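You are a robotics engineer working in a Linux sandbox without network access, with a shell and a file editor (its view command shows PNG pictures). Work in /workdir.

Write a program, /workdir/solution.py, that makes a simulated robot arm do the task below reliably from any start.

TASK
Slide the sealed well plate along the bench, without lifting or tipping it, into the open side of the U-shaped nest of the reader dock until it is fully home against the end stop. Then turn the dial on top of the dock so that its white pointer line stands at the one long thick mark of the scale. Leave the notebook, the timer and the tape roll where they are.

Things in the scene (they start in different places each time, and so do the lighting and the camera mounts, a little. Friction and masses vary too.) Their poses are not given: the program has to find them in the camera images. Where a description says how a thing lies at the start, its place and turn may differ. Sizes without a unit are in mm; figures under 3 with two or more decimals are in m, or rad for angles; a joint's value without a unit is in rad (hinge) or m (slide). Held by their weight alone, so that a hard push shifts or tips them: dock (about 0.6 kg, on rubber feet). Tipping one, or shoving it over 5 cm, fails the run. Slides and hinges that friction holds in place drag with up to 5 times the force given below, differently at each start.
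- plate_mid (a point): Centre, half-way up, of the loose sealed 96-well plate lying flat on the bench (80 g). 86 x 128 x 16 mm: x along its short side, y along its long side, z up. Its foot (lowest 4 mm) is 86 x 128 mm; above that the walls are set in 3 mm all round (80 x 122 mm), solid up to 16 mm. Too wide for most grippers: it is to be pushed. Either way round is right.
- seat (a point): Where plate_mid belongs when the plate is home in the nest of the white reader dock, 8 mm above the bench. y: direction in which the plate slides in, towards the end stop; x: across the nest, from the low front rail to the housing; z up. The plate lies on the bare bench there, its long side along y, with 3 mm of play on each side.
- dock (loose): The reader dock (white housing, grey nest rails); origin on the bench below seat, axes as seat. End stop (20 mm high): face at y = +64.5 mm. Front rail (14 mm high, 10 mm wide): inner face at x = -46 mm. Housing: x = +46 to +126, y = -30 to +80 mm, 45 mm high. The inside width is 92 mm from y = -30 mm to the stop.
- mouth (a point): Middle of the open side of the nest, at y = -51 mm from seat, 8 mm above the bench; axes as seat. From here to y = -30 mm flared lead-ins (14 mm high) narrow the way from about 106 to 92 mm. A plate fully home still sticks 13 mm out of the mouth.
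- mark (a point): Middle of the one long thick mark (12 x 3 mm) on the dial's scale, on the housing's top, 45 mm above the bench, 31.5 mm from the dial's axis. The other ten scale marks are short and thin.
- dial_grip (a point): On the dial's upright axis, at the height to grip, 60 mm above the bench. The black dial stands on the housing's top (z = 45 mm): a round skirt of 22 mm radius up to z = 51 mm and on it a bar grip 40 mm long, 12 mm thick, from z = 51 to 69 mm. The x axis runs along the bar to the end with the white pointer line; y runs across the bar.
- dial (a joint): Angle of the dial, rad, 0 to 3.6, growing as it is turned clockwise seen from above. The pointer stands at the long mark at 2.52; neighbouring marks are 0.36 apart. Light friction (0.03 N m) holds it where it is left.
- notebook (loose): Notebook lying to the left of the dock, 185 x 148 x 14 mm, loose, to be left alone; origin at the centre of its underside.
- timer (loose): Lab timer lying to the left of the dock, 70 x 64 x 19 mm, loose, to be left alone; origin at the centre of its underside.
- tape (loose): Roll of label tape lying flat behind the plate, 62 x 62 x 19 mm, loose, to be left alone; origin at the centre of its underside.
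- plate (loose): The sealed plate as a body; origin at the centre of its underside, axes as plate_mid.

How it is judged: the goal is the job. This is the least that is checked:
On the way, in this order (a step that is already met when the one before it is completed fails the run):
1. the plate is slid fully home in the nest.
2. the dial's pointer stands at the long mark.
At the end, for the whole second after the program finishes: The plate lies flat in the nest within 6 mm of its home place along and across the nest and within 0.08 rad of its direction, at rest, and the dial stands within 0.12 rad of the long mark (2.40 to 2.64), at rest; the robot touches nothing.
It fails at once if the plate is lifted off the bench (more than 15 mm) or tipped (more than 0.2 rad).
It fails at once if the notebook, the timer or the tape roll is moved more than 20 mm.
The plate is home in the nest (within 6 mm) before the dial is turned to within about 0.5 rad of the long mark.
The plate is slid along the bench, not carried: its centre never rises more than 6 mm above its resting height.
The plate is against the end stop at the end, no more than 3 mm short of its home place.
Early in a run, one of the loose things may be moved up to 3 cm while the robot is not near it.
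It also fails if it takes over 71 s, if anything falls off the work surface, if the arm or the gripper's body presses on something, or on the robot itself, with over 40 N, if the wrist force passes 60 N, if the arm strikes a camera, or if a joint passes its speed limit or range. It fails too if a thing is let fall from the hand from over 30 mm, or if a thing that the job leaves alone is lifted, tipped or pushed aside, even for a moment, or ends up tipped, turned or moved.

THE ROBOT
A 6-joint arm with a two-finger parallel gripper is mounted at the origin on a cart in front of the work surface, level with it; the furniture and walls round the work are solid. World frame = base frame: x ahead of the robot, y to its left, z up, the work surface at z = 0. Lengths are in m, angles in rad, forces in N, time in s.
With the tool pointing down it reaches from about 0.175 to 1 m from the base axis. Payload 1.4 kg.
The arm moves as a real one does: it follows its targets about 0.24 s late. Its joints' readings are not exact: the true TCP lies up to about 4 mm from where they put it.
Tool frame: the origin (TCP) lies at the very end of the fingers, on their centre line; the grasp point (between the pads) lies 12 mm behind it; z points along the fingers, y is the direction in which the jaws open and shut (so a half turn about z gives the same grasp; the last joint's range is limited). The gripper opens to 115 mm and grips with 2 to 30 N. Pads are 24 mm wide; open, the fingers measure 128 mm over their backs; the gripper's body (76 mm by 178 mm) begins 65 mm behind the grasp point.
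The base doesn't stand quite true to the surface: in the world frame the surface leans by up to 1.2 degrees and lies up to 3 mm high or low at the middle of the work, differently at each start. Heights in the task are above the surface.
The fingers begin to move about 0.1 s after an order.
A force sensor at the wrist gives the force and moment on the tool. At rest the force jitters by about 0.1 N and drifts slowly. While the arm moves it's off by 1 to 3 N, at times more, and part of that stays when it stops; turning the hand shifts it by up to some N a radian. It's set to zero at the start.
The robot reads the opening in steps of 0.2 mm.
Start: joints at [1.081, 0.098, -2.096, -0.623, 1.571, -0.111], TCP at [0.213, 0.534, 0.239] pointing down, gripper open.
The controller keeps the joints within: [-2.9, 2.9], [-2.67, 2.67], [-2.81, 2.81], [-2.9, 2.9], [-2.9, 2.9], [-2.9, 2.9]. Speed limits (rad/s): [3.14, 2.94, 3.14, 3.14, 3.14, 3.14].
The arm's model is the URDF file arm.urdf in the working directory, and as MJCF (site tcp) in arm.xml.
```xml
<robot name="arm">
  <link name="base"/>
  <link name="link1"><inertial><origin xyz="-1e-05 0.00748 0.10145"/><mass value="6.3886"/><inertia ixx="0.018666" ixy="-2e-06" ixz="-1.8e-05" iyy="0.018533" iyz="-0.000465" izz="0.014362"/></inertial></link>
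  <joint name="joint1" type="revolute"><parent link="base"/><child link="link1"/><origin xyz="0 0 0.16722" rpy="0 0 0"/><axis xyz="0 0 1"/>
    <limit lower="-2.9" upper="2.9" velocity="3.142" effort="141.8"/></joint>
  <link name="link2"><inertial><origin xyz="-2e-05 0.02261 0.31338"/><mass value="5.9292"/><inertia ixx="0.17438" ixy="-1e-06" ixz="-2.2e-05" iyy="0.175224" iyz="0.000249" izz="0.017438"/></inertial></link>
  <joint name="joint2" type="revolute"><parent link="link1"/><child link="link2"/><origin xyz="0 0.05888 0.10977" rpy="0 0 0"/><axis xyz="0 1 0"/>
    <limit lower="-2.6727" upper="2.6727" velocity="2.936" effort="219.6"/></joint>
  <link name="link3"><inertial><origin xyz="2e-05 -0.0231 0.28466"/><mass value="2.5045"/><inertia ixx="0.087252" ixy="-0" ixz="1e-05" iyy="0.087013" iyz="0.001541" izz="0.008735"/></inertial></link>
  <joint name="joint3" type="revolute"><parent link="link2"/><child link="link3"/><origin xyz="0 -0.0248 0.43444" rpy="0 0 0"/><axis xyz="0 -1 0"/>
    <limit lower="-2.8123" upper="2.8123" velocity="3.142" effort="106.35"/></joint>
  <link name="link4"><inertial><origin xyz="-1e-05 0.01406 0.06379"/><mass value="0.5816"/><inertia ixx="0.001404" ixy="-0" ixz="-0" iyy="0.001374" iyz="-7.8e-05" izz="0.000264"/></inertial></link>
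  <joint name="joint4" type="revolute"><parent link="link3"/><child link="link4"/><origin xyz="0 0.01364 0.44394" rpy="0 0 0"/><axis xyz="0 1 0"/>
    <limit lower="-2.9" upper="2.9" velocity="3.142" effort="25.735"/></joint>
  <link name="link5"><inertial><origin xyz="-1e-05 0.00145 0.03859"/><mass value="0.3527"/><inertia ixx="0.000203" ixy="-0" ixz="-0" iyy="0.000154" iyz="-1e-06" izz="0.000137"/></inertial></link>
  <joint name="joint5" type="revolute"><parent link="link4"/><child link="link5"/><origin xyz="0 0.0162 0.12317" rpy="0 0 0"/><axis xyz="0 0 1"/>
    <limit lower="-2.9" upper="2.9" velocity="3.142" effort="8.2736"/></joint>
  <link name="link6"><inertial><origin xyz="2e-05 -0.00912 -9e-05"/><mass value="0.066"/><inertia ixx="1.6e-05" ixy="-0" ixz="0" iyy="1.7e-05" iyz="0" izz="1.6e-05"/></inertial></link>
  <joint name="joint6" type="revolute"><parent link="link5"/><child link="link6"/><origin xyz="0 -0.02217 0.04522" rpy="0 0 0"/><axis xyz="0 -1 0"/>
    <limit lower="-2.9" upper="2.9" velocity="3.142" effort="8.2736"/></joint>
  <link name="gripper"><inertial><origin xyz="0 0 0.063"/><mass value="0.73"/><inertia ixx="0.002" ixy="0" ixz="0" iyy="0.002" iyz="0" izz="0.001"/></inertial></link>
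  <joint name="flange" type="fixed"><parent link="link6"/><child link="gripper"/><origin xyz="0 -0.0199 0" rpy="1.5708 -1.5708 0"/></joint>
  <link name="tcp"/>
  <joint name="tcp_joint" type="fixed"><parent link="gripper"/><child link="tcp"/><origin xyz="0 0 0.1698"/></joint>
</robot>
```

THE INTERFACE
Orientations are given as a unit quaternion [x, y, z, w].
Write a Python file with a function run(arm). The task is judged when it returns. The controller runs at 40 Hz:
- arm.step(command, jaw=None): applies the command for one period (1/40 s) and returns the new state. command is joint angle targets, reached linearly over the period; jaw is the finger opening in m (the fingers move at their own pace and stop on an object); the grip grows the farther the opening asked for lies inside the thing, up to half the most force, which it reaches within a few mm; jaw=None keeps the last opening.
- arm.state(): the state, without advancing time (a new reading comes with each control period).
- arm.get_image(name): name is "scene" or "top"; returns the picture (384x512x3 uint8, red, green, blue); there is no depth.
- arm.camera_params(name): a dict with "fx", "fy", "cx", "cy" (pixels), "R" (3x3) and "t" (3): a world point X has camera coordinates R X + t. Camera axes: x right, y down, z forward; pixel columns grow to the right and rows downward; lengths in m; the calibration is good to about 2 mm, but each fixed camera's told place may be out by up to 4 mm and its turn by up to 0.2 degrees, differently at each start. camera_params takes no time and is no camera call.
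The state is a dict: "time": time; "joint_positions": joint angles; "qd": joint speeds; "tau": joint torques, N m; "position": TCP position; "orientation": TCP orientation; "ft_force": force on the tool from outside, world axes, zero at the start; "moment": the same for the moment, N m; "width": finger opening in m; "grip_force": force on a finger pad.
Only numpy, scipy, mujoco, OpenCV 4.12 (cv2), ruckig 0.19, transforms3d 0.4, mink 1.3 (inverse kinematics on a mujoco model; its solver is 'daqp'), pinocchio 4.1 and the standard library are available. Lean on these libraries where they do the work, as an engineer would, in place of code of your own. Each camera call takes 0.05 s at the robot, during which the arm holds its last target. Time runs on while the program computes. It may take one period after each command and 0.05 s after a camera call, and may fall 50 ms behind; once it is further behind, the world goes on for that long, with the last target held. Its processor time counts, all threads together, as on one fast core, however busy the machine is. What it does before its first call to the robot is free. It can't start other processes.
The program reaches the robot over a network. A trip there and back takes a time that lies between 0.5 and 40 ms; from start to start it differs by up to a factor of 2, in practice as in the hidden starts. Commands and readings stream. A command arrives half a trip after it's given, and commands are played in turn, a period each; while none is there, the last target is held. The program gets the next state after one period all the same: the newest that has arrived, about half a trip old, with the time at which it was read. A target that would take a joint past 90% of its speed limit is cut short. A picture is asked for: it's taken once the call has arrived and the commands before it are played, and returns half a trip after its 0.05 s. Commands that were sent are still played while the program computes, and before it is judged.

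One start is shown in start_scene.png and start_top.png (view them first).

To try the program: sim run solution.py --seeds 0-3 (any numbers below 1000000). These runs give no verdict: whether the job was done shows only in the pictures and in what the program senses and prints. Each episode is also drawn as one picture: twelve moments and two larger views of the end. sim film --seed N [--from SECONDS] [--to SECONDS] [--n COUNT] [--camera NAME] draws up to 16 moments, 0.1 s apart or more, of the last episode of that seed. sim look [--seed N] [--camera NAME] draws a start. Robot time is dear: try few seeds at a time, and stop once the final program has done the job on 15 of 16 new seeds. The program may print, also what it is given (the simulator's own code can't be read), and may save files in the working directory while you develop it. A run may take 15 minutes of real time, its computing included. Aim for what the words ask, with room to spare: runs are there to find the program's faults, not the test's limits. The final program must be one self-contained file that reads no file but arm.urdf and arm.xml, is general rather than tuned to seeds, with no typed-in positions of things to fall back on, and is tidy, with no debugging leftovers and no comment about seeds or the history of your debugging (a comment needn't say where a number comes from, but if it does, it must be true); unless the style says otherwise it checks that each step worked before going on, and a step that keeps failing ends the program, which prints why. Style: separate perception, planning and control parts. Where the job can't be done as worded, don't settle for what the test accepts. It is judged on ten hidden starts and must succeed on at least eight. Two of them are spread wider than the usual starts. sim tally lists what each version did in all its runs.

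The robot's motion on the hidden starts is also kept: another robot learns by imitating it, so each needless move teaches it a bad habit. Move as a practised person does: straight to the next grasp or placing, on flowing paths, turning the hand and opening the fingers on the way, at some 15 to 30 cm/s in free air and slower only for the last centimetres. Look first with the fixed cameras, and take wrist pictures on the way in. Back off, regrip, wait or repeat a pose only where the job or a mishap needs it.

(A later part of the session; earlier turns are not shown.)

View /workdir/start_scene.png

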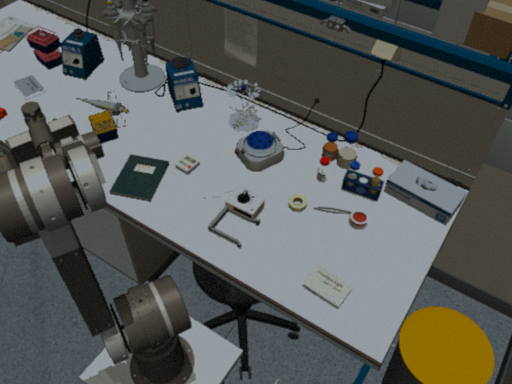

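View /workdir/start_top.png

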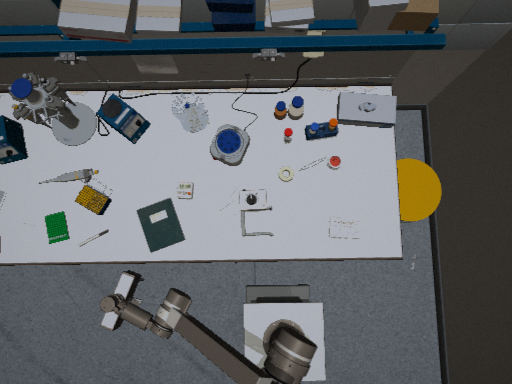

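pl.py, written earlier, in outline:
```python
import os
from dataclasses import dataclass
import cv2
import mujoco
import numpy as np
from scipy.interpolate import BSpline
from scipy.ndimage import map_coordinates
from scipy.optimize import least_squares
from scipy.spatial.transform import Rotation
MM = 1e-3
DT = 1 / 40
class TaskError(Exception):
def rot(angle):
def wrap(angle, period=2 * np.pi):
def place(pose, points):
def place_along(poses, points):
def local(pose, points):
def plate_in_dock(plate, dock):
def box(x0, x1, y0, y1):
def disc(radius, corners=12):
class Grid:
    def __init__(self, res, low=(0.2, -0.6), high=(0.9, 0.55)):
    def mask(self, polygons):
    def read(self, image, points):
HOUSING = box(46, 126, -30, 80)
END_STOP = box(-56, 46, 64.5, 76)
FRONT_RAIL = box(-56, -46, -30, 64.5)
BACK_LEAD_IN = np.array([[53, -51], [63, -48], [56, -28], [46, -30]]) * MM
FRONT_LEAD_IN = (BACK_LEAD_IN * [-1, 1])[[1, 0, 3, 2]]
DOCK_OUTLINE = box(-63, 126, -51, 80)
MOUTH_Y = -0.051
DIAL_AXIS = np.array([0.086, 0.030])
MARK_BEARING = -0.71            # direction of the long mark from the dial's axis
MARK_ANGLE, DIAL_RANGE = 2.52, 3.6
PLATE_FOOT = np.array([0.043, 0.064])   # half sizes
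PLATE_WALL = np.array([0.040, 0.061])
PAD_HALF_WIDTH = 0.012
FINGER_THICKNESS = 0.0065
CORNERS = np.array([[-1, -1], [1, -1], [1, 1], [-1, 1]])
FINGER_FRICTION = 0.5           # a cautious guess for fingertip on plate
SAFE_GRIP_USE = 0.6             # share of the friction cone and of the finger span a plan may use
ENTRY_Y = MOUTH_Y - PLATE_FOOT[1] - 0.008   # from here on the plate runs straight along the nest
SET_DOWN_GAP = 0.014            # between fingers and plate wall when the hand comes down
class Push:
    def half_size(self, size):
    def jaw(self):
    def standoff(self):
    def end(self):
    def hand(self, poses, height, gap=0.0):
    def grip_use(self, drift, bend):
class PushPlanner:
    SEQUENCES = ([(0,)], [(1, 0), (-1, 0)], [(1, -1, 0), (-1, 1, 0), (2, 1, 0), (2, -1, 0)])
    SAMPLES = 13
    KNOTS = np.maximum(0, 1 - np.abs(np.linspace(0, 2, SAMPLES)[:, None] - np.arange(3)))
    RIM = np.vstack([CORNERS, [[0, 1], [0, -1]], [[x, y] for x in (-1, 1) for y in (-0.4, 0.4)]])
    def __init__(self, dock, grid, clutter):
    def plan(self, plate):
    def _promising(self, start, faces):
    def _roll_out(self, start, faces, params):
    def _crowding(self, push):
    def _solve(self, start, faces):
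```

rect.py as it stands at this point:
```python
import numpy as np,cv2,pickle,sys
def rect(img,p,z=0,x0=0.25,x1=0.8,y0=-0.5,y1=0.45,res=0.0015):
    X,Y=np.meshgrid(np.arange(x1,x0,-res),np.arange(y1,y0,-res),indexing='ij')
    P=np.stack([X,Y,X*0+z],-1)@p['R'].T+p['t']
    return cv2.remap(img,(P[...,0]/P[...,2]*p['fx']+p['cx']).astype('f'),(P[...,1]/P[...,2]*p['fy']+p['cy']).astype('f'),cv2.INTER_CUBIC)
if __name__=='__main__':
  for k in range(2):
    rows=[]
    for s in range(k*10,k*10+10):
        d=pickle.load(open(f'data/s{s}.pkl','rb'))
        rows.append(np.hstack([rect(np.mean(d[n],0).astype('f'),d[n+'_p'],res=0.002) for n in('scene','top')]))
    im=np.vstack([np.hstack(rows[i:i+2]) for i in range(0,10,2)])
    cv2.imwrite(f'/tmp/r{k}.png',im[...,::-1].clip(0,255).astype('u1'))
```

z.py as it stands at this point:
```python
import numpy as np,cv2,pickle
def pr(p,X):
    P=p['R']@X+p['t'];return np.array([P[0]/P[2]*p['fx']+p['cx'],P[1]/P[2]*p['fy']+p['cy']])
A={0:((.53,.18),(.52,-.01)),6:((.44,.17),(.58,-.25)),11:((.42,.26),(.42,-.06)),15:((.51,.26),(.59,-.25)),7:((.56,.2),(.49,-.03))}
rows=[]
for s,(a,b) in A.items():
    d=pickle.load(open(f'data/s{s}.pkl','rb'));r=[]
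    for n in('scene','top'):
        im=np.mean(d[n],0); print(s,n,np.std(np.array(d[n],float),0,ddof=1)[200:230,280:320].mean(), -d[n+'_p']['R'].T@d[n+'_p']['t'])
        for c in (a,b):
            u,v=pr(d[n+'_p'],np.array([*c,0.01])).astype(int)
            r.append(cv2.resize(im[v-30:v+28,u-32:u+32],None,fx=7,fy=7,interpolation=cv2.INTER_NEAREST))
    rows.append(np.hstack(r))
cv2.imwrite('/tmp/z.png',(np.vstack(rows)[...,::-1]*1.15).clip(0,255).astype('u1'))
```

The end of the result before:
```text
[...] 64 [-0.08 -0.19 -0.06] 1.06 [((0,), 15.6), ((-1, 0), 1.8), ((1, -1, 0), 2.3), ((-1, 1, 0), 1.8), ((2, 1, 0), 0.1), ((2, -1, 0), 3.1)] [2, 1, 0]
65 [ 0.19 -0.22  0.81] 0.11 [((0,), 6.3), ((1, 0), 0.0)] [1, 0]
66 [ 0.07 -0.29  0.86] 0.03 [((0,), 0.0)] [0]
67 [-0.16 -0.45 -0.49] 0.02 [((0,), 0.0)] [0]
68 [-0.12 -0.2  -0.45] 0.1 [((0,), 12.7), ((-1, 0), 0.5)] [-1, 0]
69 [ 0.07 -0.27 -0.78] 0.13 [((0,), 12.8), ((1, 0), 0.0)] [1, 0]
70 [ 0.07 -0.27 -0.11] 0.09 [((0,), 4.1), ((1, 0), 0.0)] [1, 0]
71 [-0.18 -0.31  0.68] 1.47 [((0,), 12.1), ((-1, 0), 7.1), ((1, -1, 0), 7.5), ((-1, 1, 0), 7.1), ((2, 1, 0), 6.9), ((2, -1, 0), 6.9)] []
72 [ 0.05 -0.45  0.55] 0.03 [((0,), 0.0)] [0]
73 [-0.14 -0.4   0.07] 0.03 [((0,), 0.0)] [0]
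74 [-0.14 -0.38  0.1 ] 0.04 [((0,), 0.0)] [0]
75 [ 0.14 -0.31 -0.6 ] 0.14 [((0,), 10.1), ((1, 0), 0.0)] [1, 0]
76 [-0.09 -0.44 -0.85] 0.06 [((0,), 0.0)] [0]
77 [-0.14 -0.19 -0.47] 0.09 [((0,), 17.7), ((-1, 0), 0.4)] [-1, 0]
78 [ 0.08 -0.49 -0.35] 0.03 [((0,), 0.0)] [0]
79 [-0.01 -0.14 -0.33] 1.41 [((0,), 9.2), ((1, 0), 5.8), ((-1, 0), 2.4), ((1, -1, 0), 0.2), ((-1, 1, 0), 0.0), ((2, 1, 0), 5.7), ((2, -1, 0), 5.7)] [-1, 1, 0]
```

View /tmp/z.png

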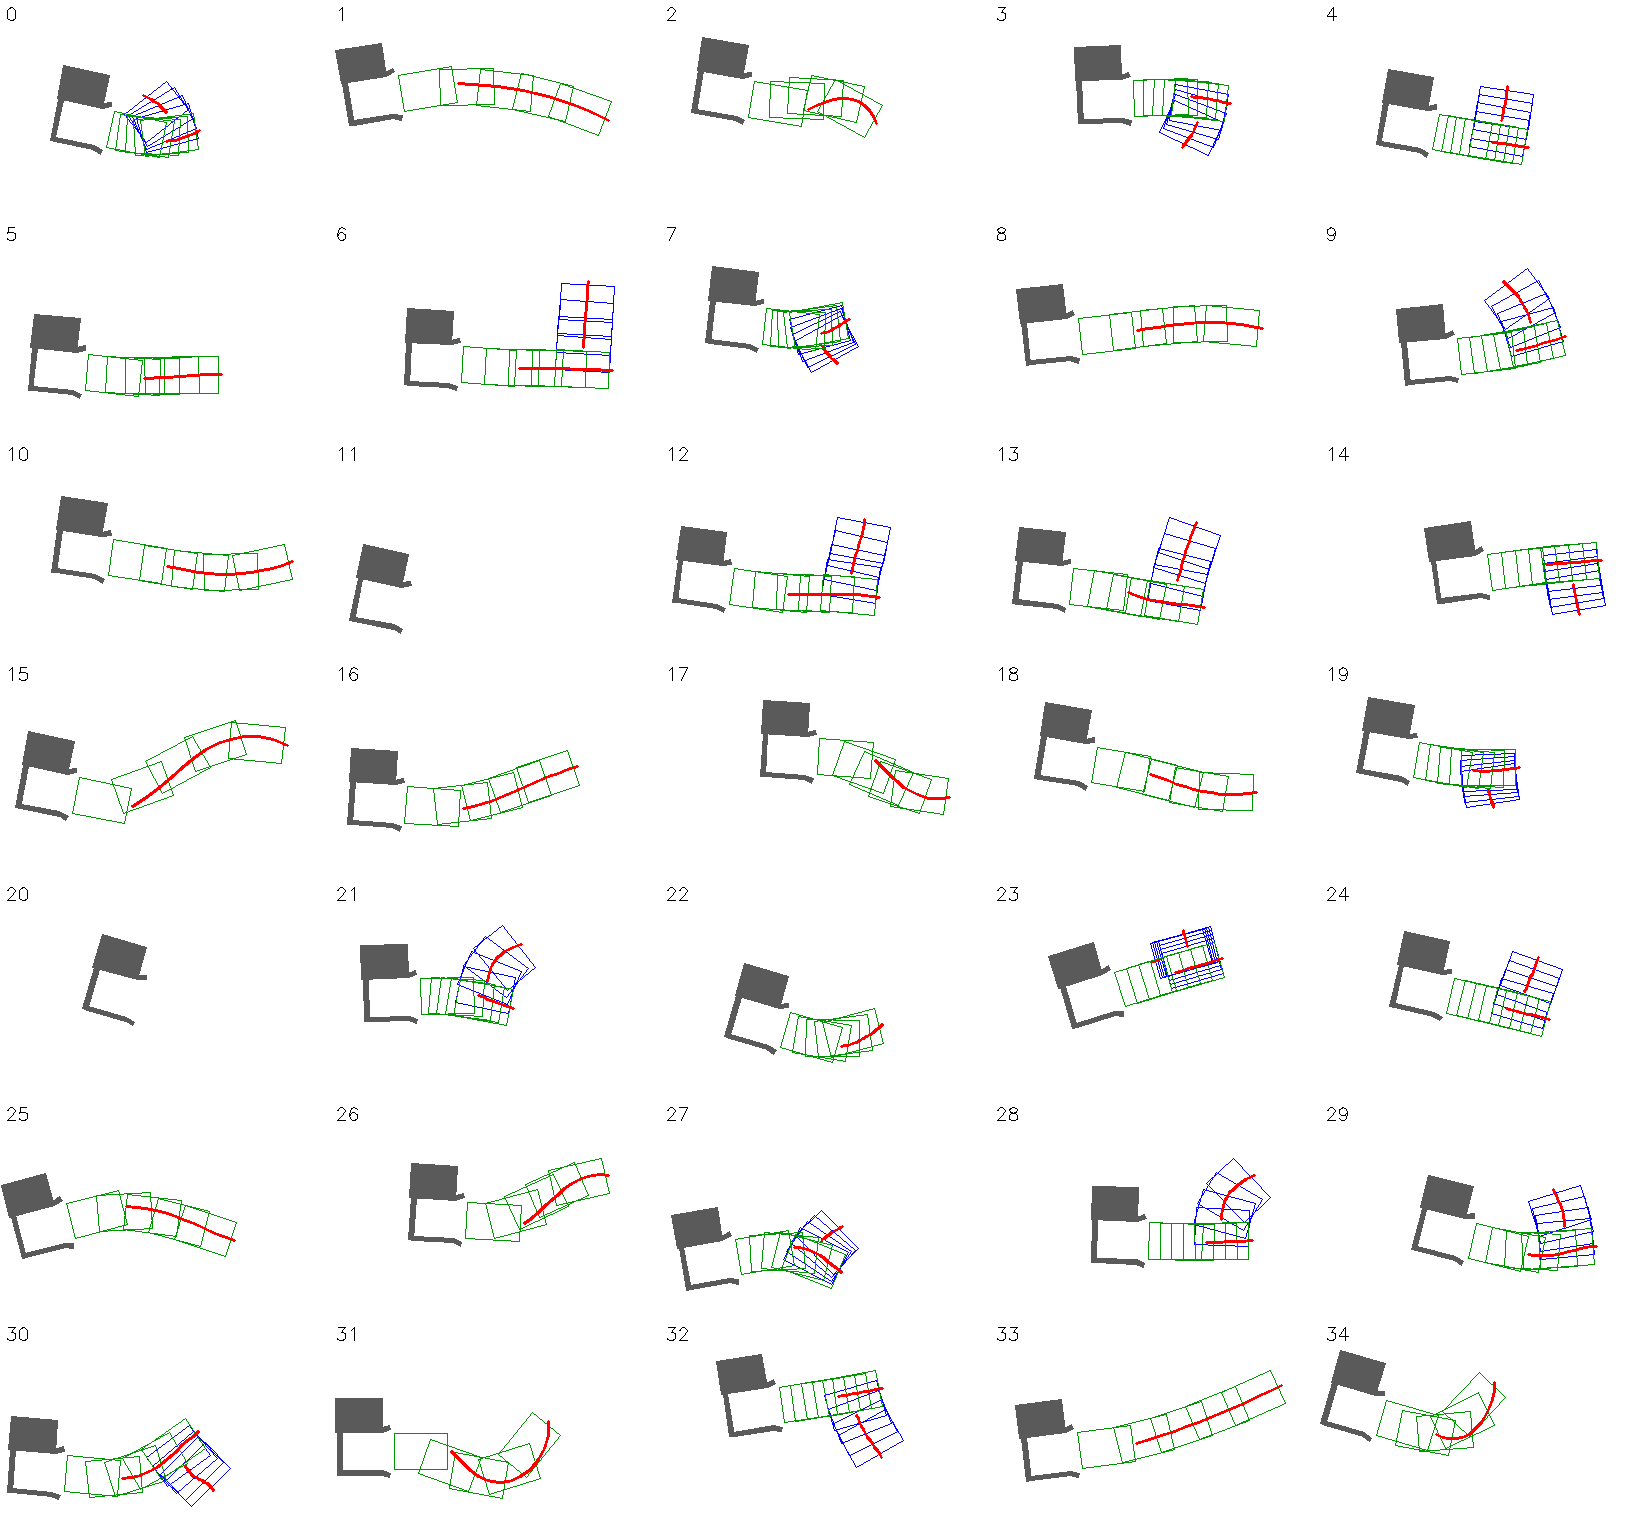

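```bash
cd /workdir; cat > src/b_per.py <<'E'

# ------------------------------------------------------------------ perception

class Bench:
    """The bench's frame (z up from its surface) as it lies in the robot's base frame."""

    MIDDLE = np.array([0.5, 0.0, 0.0])

    def __init__(self, slope=(0.0, 0.0)):
        self.R = Rotation.from_rotvec([slope[1], -slope[0], 0]).as_matrix()
        self.t = self.MIDDLE - self.R @ self.MIDDLE


class Camera:
    """A fixed camera that projects points given in the bench's frame."""

    def __init__(self, arm, name):
        self.arm, self.name = arm, name
        self.params = p = arm.camera_params(name)
        self.focal, self.principal = np.array([p["fx"], p["fy"]]), np.array([p["cx"], p["cy"]])
        self.oblique = name == "scene"
        self.mount(Bench())

    def mount(self, bench):
        R, t = np.asarray(self.params["R"]), np.asarray(self.params["t"])
        self.R, self.t = R @ bench.R, R @ bench.t + t

    def shift(self, offset):
        """Corrects for things appearing displaced by offset along the bench."""
        self.t = self.t + self.R[:, :2] @ offset

    @property
    def centre(self):
        return -self.R.T @ self.t

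    def take(self):
        """A picture for fitting: linear light from the oblique camera, de-jagged from the top one."""
        image = self.arm.get_image(self.name)
        if not self.oblique:
            return cv2.GaussianBlur(image.astype(np.float32), (0, 0), 0.5)
        level = np.percentile(image[::8, ::8], 80)
        return (70 * ((np.arange(256) + 1) / level) ** 2.2).astype(np.float32)[image]

    def project(self, points):
        p = points @ self.R.T + self.t
        return p[..., :2] / p[..., 2:] * self.focal + self.principal

    def sample(self, image, xy, height):
        """The picture's values at the points xy (a grid of them) at one height."""
        uv = self.project(raised(xy, height)).astype(np.float32).reshape(len(xy), -1, 2)
        values = cv2.remap(image, uv, None, cv2.INTER_LINEAR, borderMode=cv2.BORDER_REPLICATE)
        return values.reshape(xy.shape[:-1] + image.shape[2:])


def raised(xy, height):
    return np.concatenate([xy, np.full(xy.shape[:-1] + (1,), height)], -1)


# A model is a list of layers (corner points, paint name), drawn back to front as convex patches.

def prism(camera, outline, low, high, paint):
    bottom, top = raised(outline, low), raised(outline, high)
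    layers = [(np.vstack([bottom, top]), paint + " side")]
    for i in (0, 2) if len(outline) == 4 else ():
        dx, dy = outline[i + 1] - outline[i]
        if np.dot([dy, -dx], camera.centre[:2] - outline[i]) > 0:
            layers.append((np.vstack([bottom[i:i + 2], top[i:i + 2]]), paint + " end"))
    return layers + [(top, paint)]


def shadow(outline, height, sun):
    """sun is how far a shadow falls along the bench per unit of height."""
    return raised(np.vstack([outline, outline + sun * height]), 0.0), "shadow"


def dial_model(camera, dock, bearing):
    axis = place(dock, DIAL_AXIS)
    dial, mark = np.r_[axis, dock[2] + bearing], np.r_[axis, dock[2] + MARK_BEARING]
    return [(raised(place(mark, box(25.5, 37.5, -1.5, 1.5)), 0.045), "mark"),
            *prism(camera, place(dial, disc(22.4)), 0.045, 0.051, "skirt"),
            *prism(camera, place(dial, box(-20, 20, -6, 6)), 0.051, 0.069, "bar"),
            (raised(place(dial, box(2, 20, -1.5, 1.5)), 0.069), "pointer")]


def plate_model(camera, plate, sun):
    outline = place(plate, box(-42, 42, -63.5, 63.5))
    writing = [(raised(place(plate, line), 0.016), "writing")
               for line in (box(19.5, 25.5, -37, 50), box(1.5, 7.5, -42, 17))]
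    return [shadow(outline, 0.016, sun), *prism(camera, outline, 0, 0.016, "plate"), *writing]


def dock_model(camera, dock, bearing, sun, plate=None):
    housing = place(dock, box(46, 125, -29, 79))
    rails = [(place(dock, outline), height, paint) for outline, height, paint in (
        (BACK_LEAD_IN, 0.014, "lead-in"), (END_STOP, 0.020, "stop"),
        (FRONT_RAIL, 0.014, "rail"), (FRONT_LEAD_IN, 0.014, "rail"))]
    slot = place(dock, np.array([[46, -26], [46, 43]]) * MM)
    inside = [] if plate is None else plate_model(camera, plate, sun)

    layers = [shadow(housing, 0.045, sun)] + [shadow(o, h, sun) for o, h, _ in rails] + inside[:1]
    layers += [(raised(place(dock, disc(6, 8) + foot), 0.001), "rubber")
               for foot in ([0.0505, -0.046], [-0.057, -0.045])]
    layers += prism(camera, housing, 0, 0.041, "housing")[:-1]
    layers.append((raised(place(dock, box(47.5, 123.5, -28, 77.5)), 0.0445), "housing"))
    if local(dock, camera.centre[:2])[0] < 0.046:
        layers.append((np.vstack([raised(slot, 0.021), raised(slot, 0.037)]), "slot"))
    layers += dial_model(camera, dock, bearing)
    parts = [prism(camera, outline, 0, height, paint) for outline, height, paint in rails]
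    return layers + parts[0] + parts[1] + inside[1:] + parts[2] + parts[3]


class ModelFit:
    """Compares a model with a picture round a region, solving for the colour of every paint."""

    BLUR = 0.62         # pixels
    SHADE = 0.47        # light left in a shadow, as the oblique camera sees it

    def __init__(self, camera, image, model, region, hidden=(), noise=6.0, pad=4):
        self.camera, self.model, self.noise = camera, model, noise
        patches = [camera.project(points) for points, _ in region]
        uv = np.vstack(patches)
        self.low = np.maximum(uv.min(0) - pad - 1, 0).astype(int)
        self.high = np.minimum(uv.max(0) + pad + 2, image.shape[1::-1]).astype(int)
        self.pixels = image[self.low[1]:self.high[1], self.low[0]:self.high[0]].reshape(-1, 3)
        wanted = cv2.dilate(self._fill(patches), np.ones((2 * pad + 1,) * 2, np.uint8))
        self.mask = (wanted > self._fill([camera.project(p) for p in hidden])).ravel().astype(np.float32)
        self.visible = self.mask.sum() / max(wanted.sum(), 1)
        self.paints = {"bench": 0, "shadow": 1}

    def _fill(self, patches):
        image = np.zeros((self.high - self.low)[::-1], np.uint8)
        for uv in patches:
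            cv2.fillConvexPoly(image, cv2.convexHull(np.round(uv - self.low).astype(np.int32)), 1)
        return image

    def _shares(self, params, new_paints=False):
        """For every paint, its share in every pixel."""
        layers = self.model(params)
        if new_paints:
            for _, paint in layers:
                self.paints.setdefault(paint, len(self.paints))
        size = self.high - self.low
        shares = np.zeros((len(self.paints), size[1], size[0]), np.float32)
        shares[0] = 1
        for points, paint in layers:
            hull = cv2.convexHull((self.camera.project(points) - self.low).astype(np.float32))[:, 0]
            u0, v0, width, height = cv2.boundingRect(hull)
            u0, u1 = max(u0 - 2, 0), min(u0 + width + 3, size[0])
            v0, v1 = max(v0 - 2, 0), min(v0 + height + 3, size[1])
            if paint not in self.paints or len(hull) < 3 or u1 <= u0 or v1 <= v0:
                continue
            edge = np.concatenate([hull[1:], hull[:1]]) - hull
            edge /= np.hypot(edge[:, :1], edge[:, 1:]) + 1e-9
            along_u = (np.arange(u0, u1, dtype=np.float32) - hull[:, :1]) * edge[:, 1:]
            along_v = (np.arange(v0, v1, dtype=np.float32) - hull[:, 1:]) * edge[:, :1]
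            depth = (along_v[:, :, None] - along_u[:, None, :]).min(0)
            cover = 0.5 + 0.5 * np.tanh(depth * (0.85 / self.BLUR))
            shares[:, v0:v1, u0:u1] *= 1 - cover
            shares[self.paints[paint], v0:v1, u0:u1] += cover
        return shares.reshape(len(shares), -1).T

    def _paint(self, shares):
        """Robust least squares for the colours."""
        prior = 0.01 * np.eye(shares.shape[1], dtype=np.float32)
        if self.camera.oblique:
            prior[:2, :2] += 100 * np.outer([self.SHADE, -1], [self.SHADE, -1])
        weight = self.mask
        for _ in range(3):
            weighted = shares.T * weight
            normal = weighted @ shares + prior
            colours = np.linalg.solve(normal, weighted @ self.pixels)
            error = self.pixels - shares @ colours
            misfit = np.sqrt(1 + np.einsum("ij,ij->i", error, error) / (3 * self.noise ** 2))
            weight = self.mask / misfit
        return colours, error, weight, normal, self.mask @ (misfit - 1) / max(self.mask.sum(), 1)

    def cost(self, params):
        return self._paint(self._shares(np.asarray(params, float), True))[-1]

    def best(self, candidates):
        return np.array(min(candidates, key=self.cost), float)

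    def refine(self, params, steps, rounds=6):
        """Gauss-Newton over the parameters whose finite-difference step is not zero."""
        params = np.array(params, float)
        probes = np.diag(steps)[np.nonzero(steps)]
        for _ in range(rounds):
            shares = self._shares(params, True)
            colours, error, weight, normal, _ = self._paint(shares)
            slope = np.stack([(self._shares(params + p) - shares) @ colours for p in probes], -1)
            slope = slope.reshape(len(shares), -1)
            slope -= shares @ np.linalg.solve(normal, (shares.T * weight) @ slope)
            slope = slope.reshape(-1, len(probes))
            weighted = slope.T * np.repeat(weight, 3)
            move = np.linalg.solve(weighted @ slope + np.eye(len(probes)), weighted @ error.ravel())
            params += np.clip(1.3 * move, -15, 15) @ probes
            if np.abs(move).max() < 0.4:
                break
        return params


POSE_STEPS = [0.0002, 0.0002, 0.002]


def find_dock(camera, image):
    """Rough dock pose: a dark disc on a bright ground, with the two rails beside it."""
    light = np.log(image.max(2) + 10)
    grid = Grid(0.004)
    view = camera.sample(light, grid.xy, 0.051)
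    dx, dy = np.mgrid[-9:10, -9:10] * grid.res
    radius, angle = np.hypot(dx, dy), np.arctan2(dy, dx)

    def mean(area):
        return cv2.filter2D(view, -1, (area / area.sum()).astype(np.float32))

    ring = [mean((np.abs(radius - 0.031) < 0.005) & (np.cos(angle - a) > 0.7))
            for a in np.arange(4) * np.pi / 2]
    contrast = np.min(ring, 0) - mean(radius < 0.019)
    peaks = np.argwhere((contrast == cv2.dilate(contrast, np.ones((11, 11)))) & (contrast > 0.15))
    peaks = peaks[np.argsort(-contrast[tuple(peaks.T)])][:8]

    lines = [((x, -30), (x, 50)) for x in (-51, -68, -30)] + [((-40, y), (20, y)) for y in (70, 90, 45)]
    strips = np.vstack([np.linspace(a, b, 12) for a, b in lines]) * MM - DIAL_AXIS
    yaws = np.arange(-np.pi, np.pi, 0.025)
    best_score, best_pose = 0.05, None
    for peak in map(tuple, peaks):
        poses = np.c_[np.tile(grid.xy[peak], (len(yaws), 1)), yaws]
        level = np.median(camera.sample(light, place_along(poses, strips), 0.015).reshape(-1, 2, 3, 12), 3)
        rails = (level[..., 1:].min(2) - level[..., 0]).min(1)
        score = contrast[peak] ** 2 * np.convolve(rails, [0.25, 0.5, 0.25], "same")
        if score.max() > best_score:
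            pose = poses[score.argmax()]
            best_score, best_pose = score.max(), np.r_[place(pose, -DIAL_AXIS), pose[2]]
    if best_pose is None:
        raise TaskError("the dock is not to be seen")
    return best_pose


def find_pointer(camera, image, dock):
    """Rough bearing of the dial's white line in the dock's frame."""
    bearings = MARK_BEARING + MARK_ANGLE - np.arange(-0.2, DIAL_RANGE + 0.2, 0.05)
    poses = np.c_[np.tile(place(dock, DIAL_AXIS), (len(bearings), 1)), dock[2] + bearings]
    line = place_along(poses, np.linspace([0.005, 0], [0.014, 0], 6))
    level = camera.sample(image, line, 0.069).mean((1, 2))
    bright = np.maximum(level - (0.4 * level.min() + 0.6 * level.max()), 0) + 1e-9
    bright *= np.abs(bearings - bearings[level.argmax()]) < 0.5
    return bright @ bearings / bright.sum()


class BenchMap:
    """The oblique picture laid out on the bench, as differences from the bare bench's colour."""

    def __init__(self, camera, image, around):
        self.grid = Grid(0.005)
        view = camera.sample(np.log(cv2.GaussianBlur(image, (0, 0), 0.8)) / 2.2, self.grid.xy, 0.010)
        x, y = (self.grid.xy - around).reshape(-1, 2).T
        basis, colour = np.c_[np.ones(len(x)), x, y, x * x, x * y, y * y], view.reshape(-1, 3)
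        change = colour - np.median(colour[(np.abs(x) < 0.12) & (np.abs(y + 0.1) < 0.35)], 0)
        for tolerance in (0.06, 0.04, 0.025):
            bare = np.flatnonzero(np.abs(change).max(1) < tolerance)[::5]
            change = colour - basis @ np.linalg.lstsq(basis[bare], colour[bare], rcond=None)[0]
        change = change.reshape(view.shape).astype(np.float32)
        self.shade = change.mean(2)
        self.tint = np.linalg.norm(change - self.shade[..., None], axis=2)
        self.strength = np.hypot(self.shade, 1.5 * self.tint)

    def plate_candidates(self, dock):
        """Pale patches of the plate's size with bare bench round them, best first."""
        other = np.clip(self.strength / 0.02 - 0.7, 0, 1)
        pale = other * np.clip((0.45 - np.abs(self.shade)) / 0.15, 0, 1) * np.clip((0.25 - self.tint) / 0.08, 0, 1)
        on_dock = self.grid.mask([place(dock, box(-60, 160, -55, 110))])
        pale[on_dock], other[on_dock] = 0, 0.3
        cells = np.stack(np.mgrid[-19:20, -19:20], -1) * self.grid.res
        yaws, scores = np.arange(-12, 12) * np.pi / 24, []
        for yaw in yaws:
            outside = (np.abs(cells @ rot(yaw)) - PLATE_FOOT).max(2)
            body, near, far = (np.clip(0.5 - (outside - d) / self.grid.res, 0, 1) for d in (0, 0.004, 0.017))
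            scores.append(cv2.filter2D(pale, -1, body / body.sum())
                          - cv2.filter2D(other, -1, (far - near) / (far - near).sum()))
        score, turn = np.max(scores, 0), np.argmax(scores, 0)
        peaks = np.argwhere((score == cv2.dilate(score, np.ones((21, 21)))) & (score > max(0.25, 0.7 * score.max())))
        peaks = peaks[np.argsort(-score[tuple(peaks.T)])][:3]
        return [np.r_[self.grid.xy[peak], yaws[turn[peak]]] for peak in map(tuple, peaks)]

    def clutter(self, dock, plate):
        """Cells taken by other things; broad grey patches are shadows and do not count."""
        def opened(mask, size):
            return cv2.morphologyEx(mask.astype(np.uint8), cv2.MORPH_OPEN, np.ones((size, size), np.uint8))

        grey = (self.tint < 0.06) & (self.shade < -0.05) & (self.shade > -0.55)
        shadows = cv2.dilate(opened(grey, 5), np.ones((5, 5), np.uint8)) > 0
        own = self.grid.mask([place(dock, box(-90, 175, -85, 125)), place(plate, box(-60, 60, -81, 81))])
        return opened((self.strength > 0.15) & ~shadows & ~own, 2) > 0


def trace_edge(camera, image, start, direction, span):
    """Line fit to where the bench's bright top ends, looking outwards from points along a line.

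    Returns the polynomial of the distance out from the line over the distance along it, or None.
    """
    along, out = np.linspace(*span, 60), np.arange(0, 0.7, 0.0015)
    outwards = -np.array(direction[::-1], float)
    points = start + along[:, None, None] * np.array(direction) + out[:, None] * outwards
    level = camera.sample(image, points, 0.0).mean(2)
    bench = np.median(level[:, :60])
    dark = level < 0.6 * bench
    lasting = cv2.blur((level < 0.85 * bench).astype(np.float32), (40, 1), anchor=(0, 0)) > 0.9
    first = np.maximum((dark & lasting).argmax(1), 1)
    before, after = level[np.arange(60), first - 1], level[np.arange(60), first]
    edge = out[first - 1] + 0.0015 * np.clip((before - 0.6 * bench) / np.maximum(before - after, 1e-3), 0, 1)
    line = np.array([0, np.median(edge)])
    for tolerance in (0.012, 0.005, 0.003):
        good = np.abs(edge - np.polyval(line, along)) < tolerance
        if good.sum() < 20:
            return None
        line = np.polyfit(along[good], edge[good], 1)
    return line


def measure_bench(cameras, images):
    """The bench's slope from the parallax of its front and right edges, and the front edge's x."""
    slope, front = np.zeros(2), None
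    for axis, start, span in ((1, (0.5, 0.0), (-0.4, 0.3)), (0, (0.6, -0.3), (-0.22, 0.22))):
        direction, across = np.eye(2)[axis], 1 - axis
        lines = [trace_edge(c, image, np.array(start), direction, span) for c, image in zip(cameras, images)]
        if any(line is None for line in lines):
            continue
        edge = start[across] - lines[0][1]
        parallax = [(edge - c.centre[across]) / c.centre[2] for c in cameras]
        slope[axis] = (lines[0][0] - lines[1][0]) / (parallax[1] - parallax[0])
        if axis == 1:
            front = edge
    return Bench(np.clip(0.9 * slope, -0.021, 0.021)), front


class Perception:
    """Keeps the poses of dock, dial and plate, in the bench's frame."""

    def __init__(self, arm):
        self.top, self.scene = Camera(arm, "top"), Camera(arm, "scene")

    def survey(self):
        """Finds everything, with the arm out of the way."""
        top, scene = self.top.take(), self.scene.take()
        self.bench, self.front_edge = measure_bench((self.top, self.scene), (top, scene))
        self.top.mount(self.bench)
        self.scene.mount(self.bench)

        dock = find_dock(self.top, top)
        self.bearing, self.sun = find_pointer(self.top, top, dock), np.zeros(2)
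        from_top = self._dock_fit(self.top, top, dock).refine(np.r_[dock, self.sun], POSE_STEPS + [0, 0], 3)
        fit = self._dock_fit(self.scene, scene, from_top[:3], pad=7)
        dock = fit.refine(from_top, POSE_STEPS[:2] + [0, 0, 0], 3)[:3]
        suns = [(x, y) for x in (-0.6, -0.2, 0.2, 0.6) for y in (-0.6, -0.2, 0.2, 0.6)]
        from_scene = fit.refine(fit.best([np.r_[dock, s] for s in suns]), POSE_STEPS[:2] + [0, 0.02, 0.02])
        self.sun = from_scene[3:]
        from_top = self._dock_fit(self.top, top, from_top[:3]).refine(np.r_[from_top[:3], self.sun], POSE_STEPS + [0, 0])

        self.dock = np.r_[0.65 * from_top[:2] + 0.35 * from_scene[:2], from_top[2]]
        self.top.shift(from_top[:2] - self.dock[:2])
        self.scene.shift(from_scene[:2] - self.dock[:2])
        self.bearing = find_pointer(self.top, top, self.dock)

        self.map = BenchMap(self.scene, scene, self.dock[:2])
        found = [self._fit_plate(scene, pose) for pose in self.map.plate_candidates(self.dock)]
        if not found:
            raise TaskError("the plate is not to be seen")
        self.plate = found[0][1]
        self.found = found
        self.clutter = self.map.clutter(self.dock, self.plate)

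    def _dock_fit(self, camera, image, near, hidden=(), pad=4):
        def model(p):
            return dock_model(camera, p[:3], self.bearing, p[3:])
        return ModelFit(camera, image, model, model(np.r_[near, self.sun]), hidden, pad=pad)

    def _fit_plate(self, image, near, hidden=()):
        def model(p):
            return plate_model(self.scene, p, self.sun)
        fit = ModelFit(self.scene, image, model, model(near), hidden, noise=4.0)
        starts = [near + [x, y, 0] for x in (-0.004, 0, 0.004, 0.008) for y in (-0.003, 0.003)]
        pose = fit.refine(fit.best(starts), POSE_STEPS)
        pose = fit.refine(fit.best([pose, pose + [0, 0, np.pi]]), POSE_STEPS)
        return fit.cost(pose), pose

E
cat src/a_head.py src/b_per.py src/c_plan.py > pl.py
cat > t7.py <<'E'
from pl import *
import pickle,time,sys
D,PL=pickle.load(open('both.pkl','rb'));ims=[]
class A:
    def __init__(s,d): s.d=d
    def get_image(s,n): return s.d[n][0]
    def camera_params(s,n): return s.d[n+'_p']
for s in range(int(sys.argv[1]),int(sys.argv[2])):
    d=pickle.load(open(f'data/s{s}.pkl','rb'));P=Perception(A(d));t=time.time()
    try: P.survey()
    except TaskError as e: print(s,e);continue
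    t=time.time()-t
    print(s,round(t,2),np.degrees(P.bench.R[2,:2]).round(2),np.round(P.front_edge,3),P.dock.round(4),round(P.bearing,2),P.sun.round(2),P.plate.round(4),[round(float(f[0]),2) for f in P.found])
    r=[]
    for c in(P.scene,P.top):
      L=dock_model(c,P.dock,P.bearing,P.sun,P.plate)
      for ctr in(place(P.dock,[.035,.01]),P.plate[:2]):
        u,v=c.project(np.r_[ctr,.02]).astype(int)-(36,30) ; im=cv2.resize(d[c.name][0][v:v+60,u:u+72],None,fx=3,fy=3,interpolation=cv2.INTER_CUBIC)
        for p,n in L:
            if n in('plate','rail','stop','pointer','shadow'): cv2.polylines(im,[np.round(cv2.convexHull(((c.project(p)-(u,v)+.5)*3-.5).astype('f'))*16).astype('i')],1,(0,0,255) if n=='shadow' else(255,0,0),1,cv2.LINE_AA,4)
        r.append(im)
    r[3]=cv2.resize(np.dstack([P.clutter[::-1,::-1]*255]*3).astype('u1'),(216,180))
    ims.append(np.hstack(r))
if len(ims)%2: ims.append(ims[0]*0)
cv2.imwrite('/tmp/z.png',np.vstack([np.hstack(ims[i:i+2]) for i in range(0,len(ims),2)])[...,::-1])
E
export OMP_NUM_THREADS=1; python t7.py 0 20
```

View /tmp/z.png

```text
0 1.27 [0.05 0.79] 0.326 [ 0.4833  0.1563 -0.1997] 0.21 [ 0.02 -0.2 ] [ 0.5177 -0.0089  0.6809] [0.37]
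1 1.24 [-0.87  0.  ] 0.321 [0.5506 0.2474 0.1653] 0.25 [-0.13  0.15] [ 0.5106 -0.232  -0.3544] [0.46]
2 1.28 [0.63 0.77] 0.328 [ 0.552   0.2024 -0.1685] 0.46 [-0.07 -0.47] [ 0.5204 -0.0995 -0.516 ] [0.48]
3 1.28 [1.12 0.18] 0.324 [0.5449 0.0775 0.0269] 0.12 [ 0.07 -0.02] [ 0.4766 -0.1187 -0.4345] [0.54]
4 1.45 [ 0.62 -0.8 ] 0.319 [ 0.4793  0.1431 -0.1842] -0.02 [-0.05  0.08] [ 0.5243 -0.0772 -0.1583] [0.42]
5 1.3 [0.84 0.39] 0.323 [ 0.4241  0.2136 -0.0986] 0.51 [ 0.11 -0.22] [ 0.4145 -0.0919  0.0065] [0.59]
6 1.59 [-0.85  0.23] 0.325 [ 0.4403  0.1072 -0.0572] 0.1 [-0.18  0.07] [ 0.573  -0.2579 -0.0588] [0.35]
7 1.19 [0.36 1.2 ] 0.327 [ 0.5327  0.1706 -0.1148] 0.0 [-0.02  0.04] [ 0.4939 -0.0324  0.5186] [0.46]
8 1.68 [ 0.04 -0.26] 0.322 [0.5012 0.2056 0.1044] 0.45 [ 0.01 -0.11] [ 0.5262 -0.2127 -0.0914] [0.43]
9 1.82 [ 0.06 -0.38] 0.329 [0.4495 0.089  0.0975] 0.53 [-0.27 -0.  ] [ 0.5894 -0.1152  0.6254] [0.49, 1.64]
10 1.65 [-0.8   0.52] 0.324 [ 0.5114  0.1563 -0.1521] 0.27 [0.   0.07] [ 0.4782 -0.2638  0.2016] [0.44, 1.08]
11 1.5 [ 0.52 -0.43] 0.318 [ 0.3917  0.227  -0.1963] -0.07 [-0.59 -0.55] [ 0.4169 -0.0545  0.0644] [0.72, 1.78, 1.74]
12 1.36 [ 1.16 -0.74] 0.325 [ 0.4411  0.2478 -0.1418] -0.03 [0.06 0.05] [ 0.5413 -0.1174 -0.195 ] [0.45]
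13 1.86 [-0.39  0.26] 0.326 [ 0.4383  0.2256 -0.1075] -0.01 [-0.17  0.07] [ 0.5378 -0.1129 -0.3237] [0.49, 1.76, 1.54]
14 1.7 [ 0.14 -0.22] 0.322 [0.4587 0.0153 0.1423] 0.25 [0.04 0.14] [ 0.4167 -0.2489  0.1588] [0.45]
15 1.92 [-0.16  1.2 ] 0.322 [ 0.4701  0.2365 -0.1924] 0.29 [0.03 0.15] [ 0.5901 -0.2469 -0.0906] [0.41]
16 1.92 [-0.12 -0.21] 0.322 [ 0.442   0.2421 -0.0684] 0.58 [-0.14  0.15] [ 0.5018 -0.164   0.3198] [0.43, 1.78]
17 1.94 [0.82 0.52] 0.32 [ 0.5553  0.044  -0.0635] -0.03 [-0.19 -0.02] [ 0.4679 -0.2565 -0.1371] [0.5]
18 1.87 [0.34 0.51] 0.325 [ 0.5422  0.1687 -0.1662] 0.28 [ 0.02 -0.01] [ 0.4701 -0.1942 -0.0211] [0.45]
19 1.56 [0.62 0.48] 0.326 [ 0.5498  0.187  -0.1819] 0.31 [-0.03  0.06] [ 0.492  -0.038   0.1592] [0.52]
```

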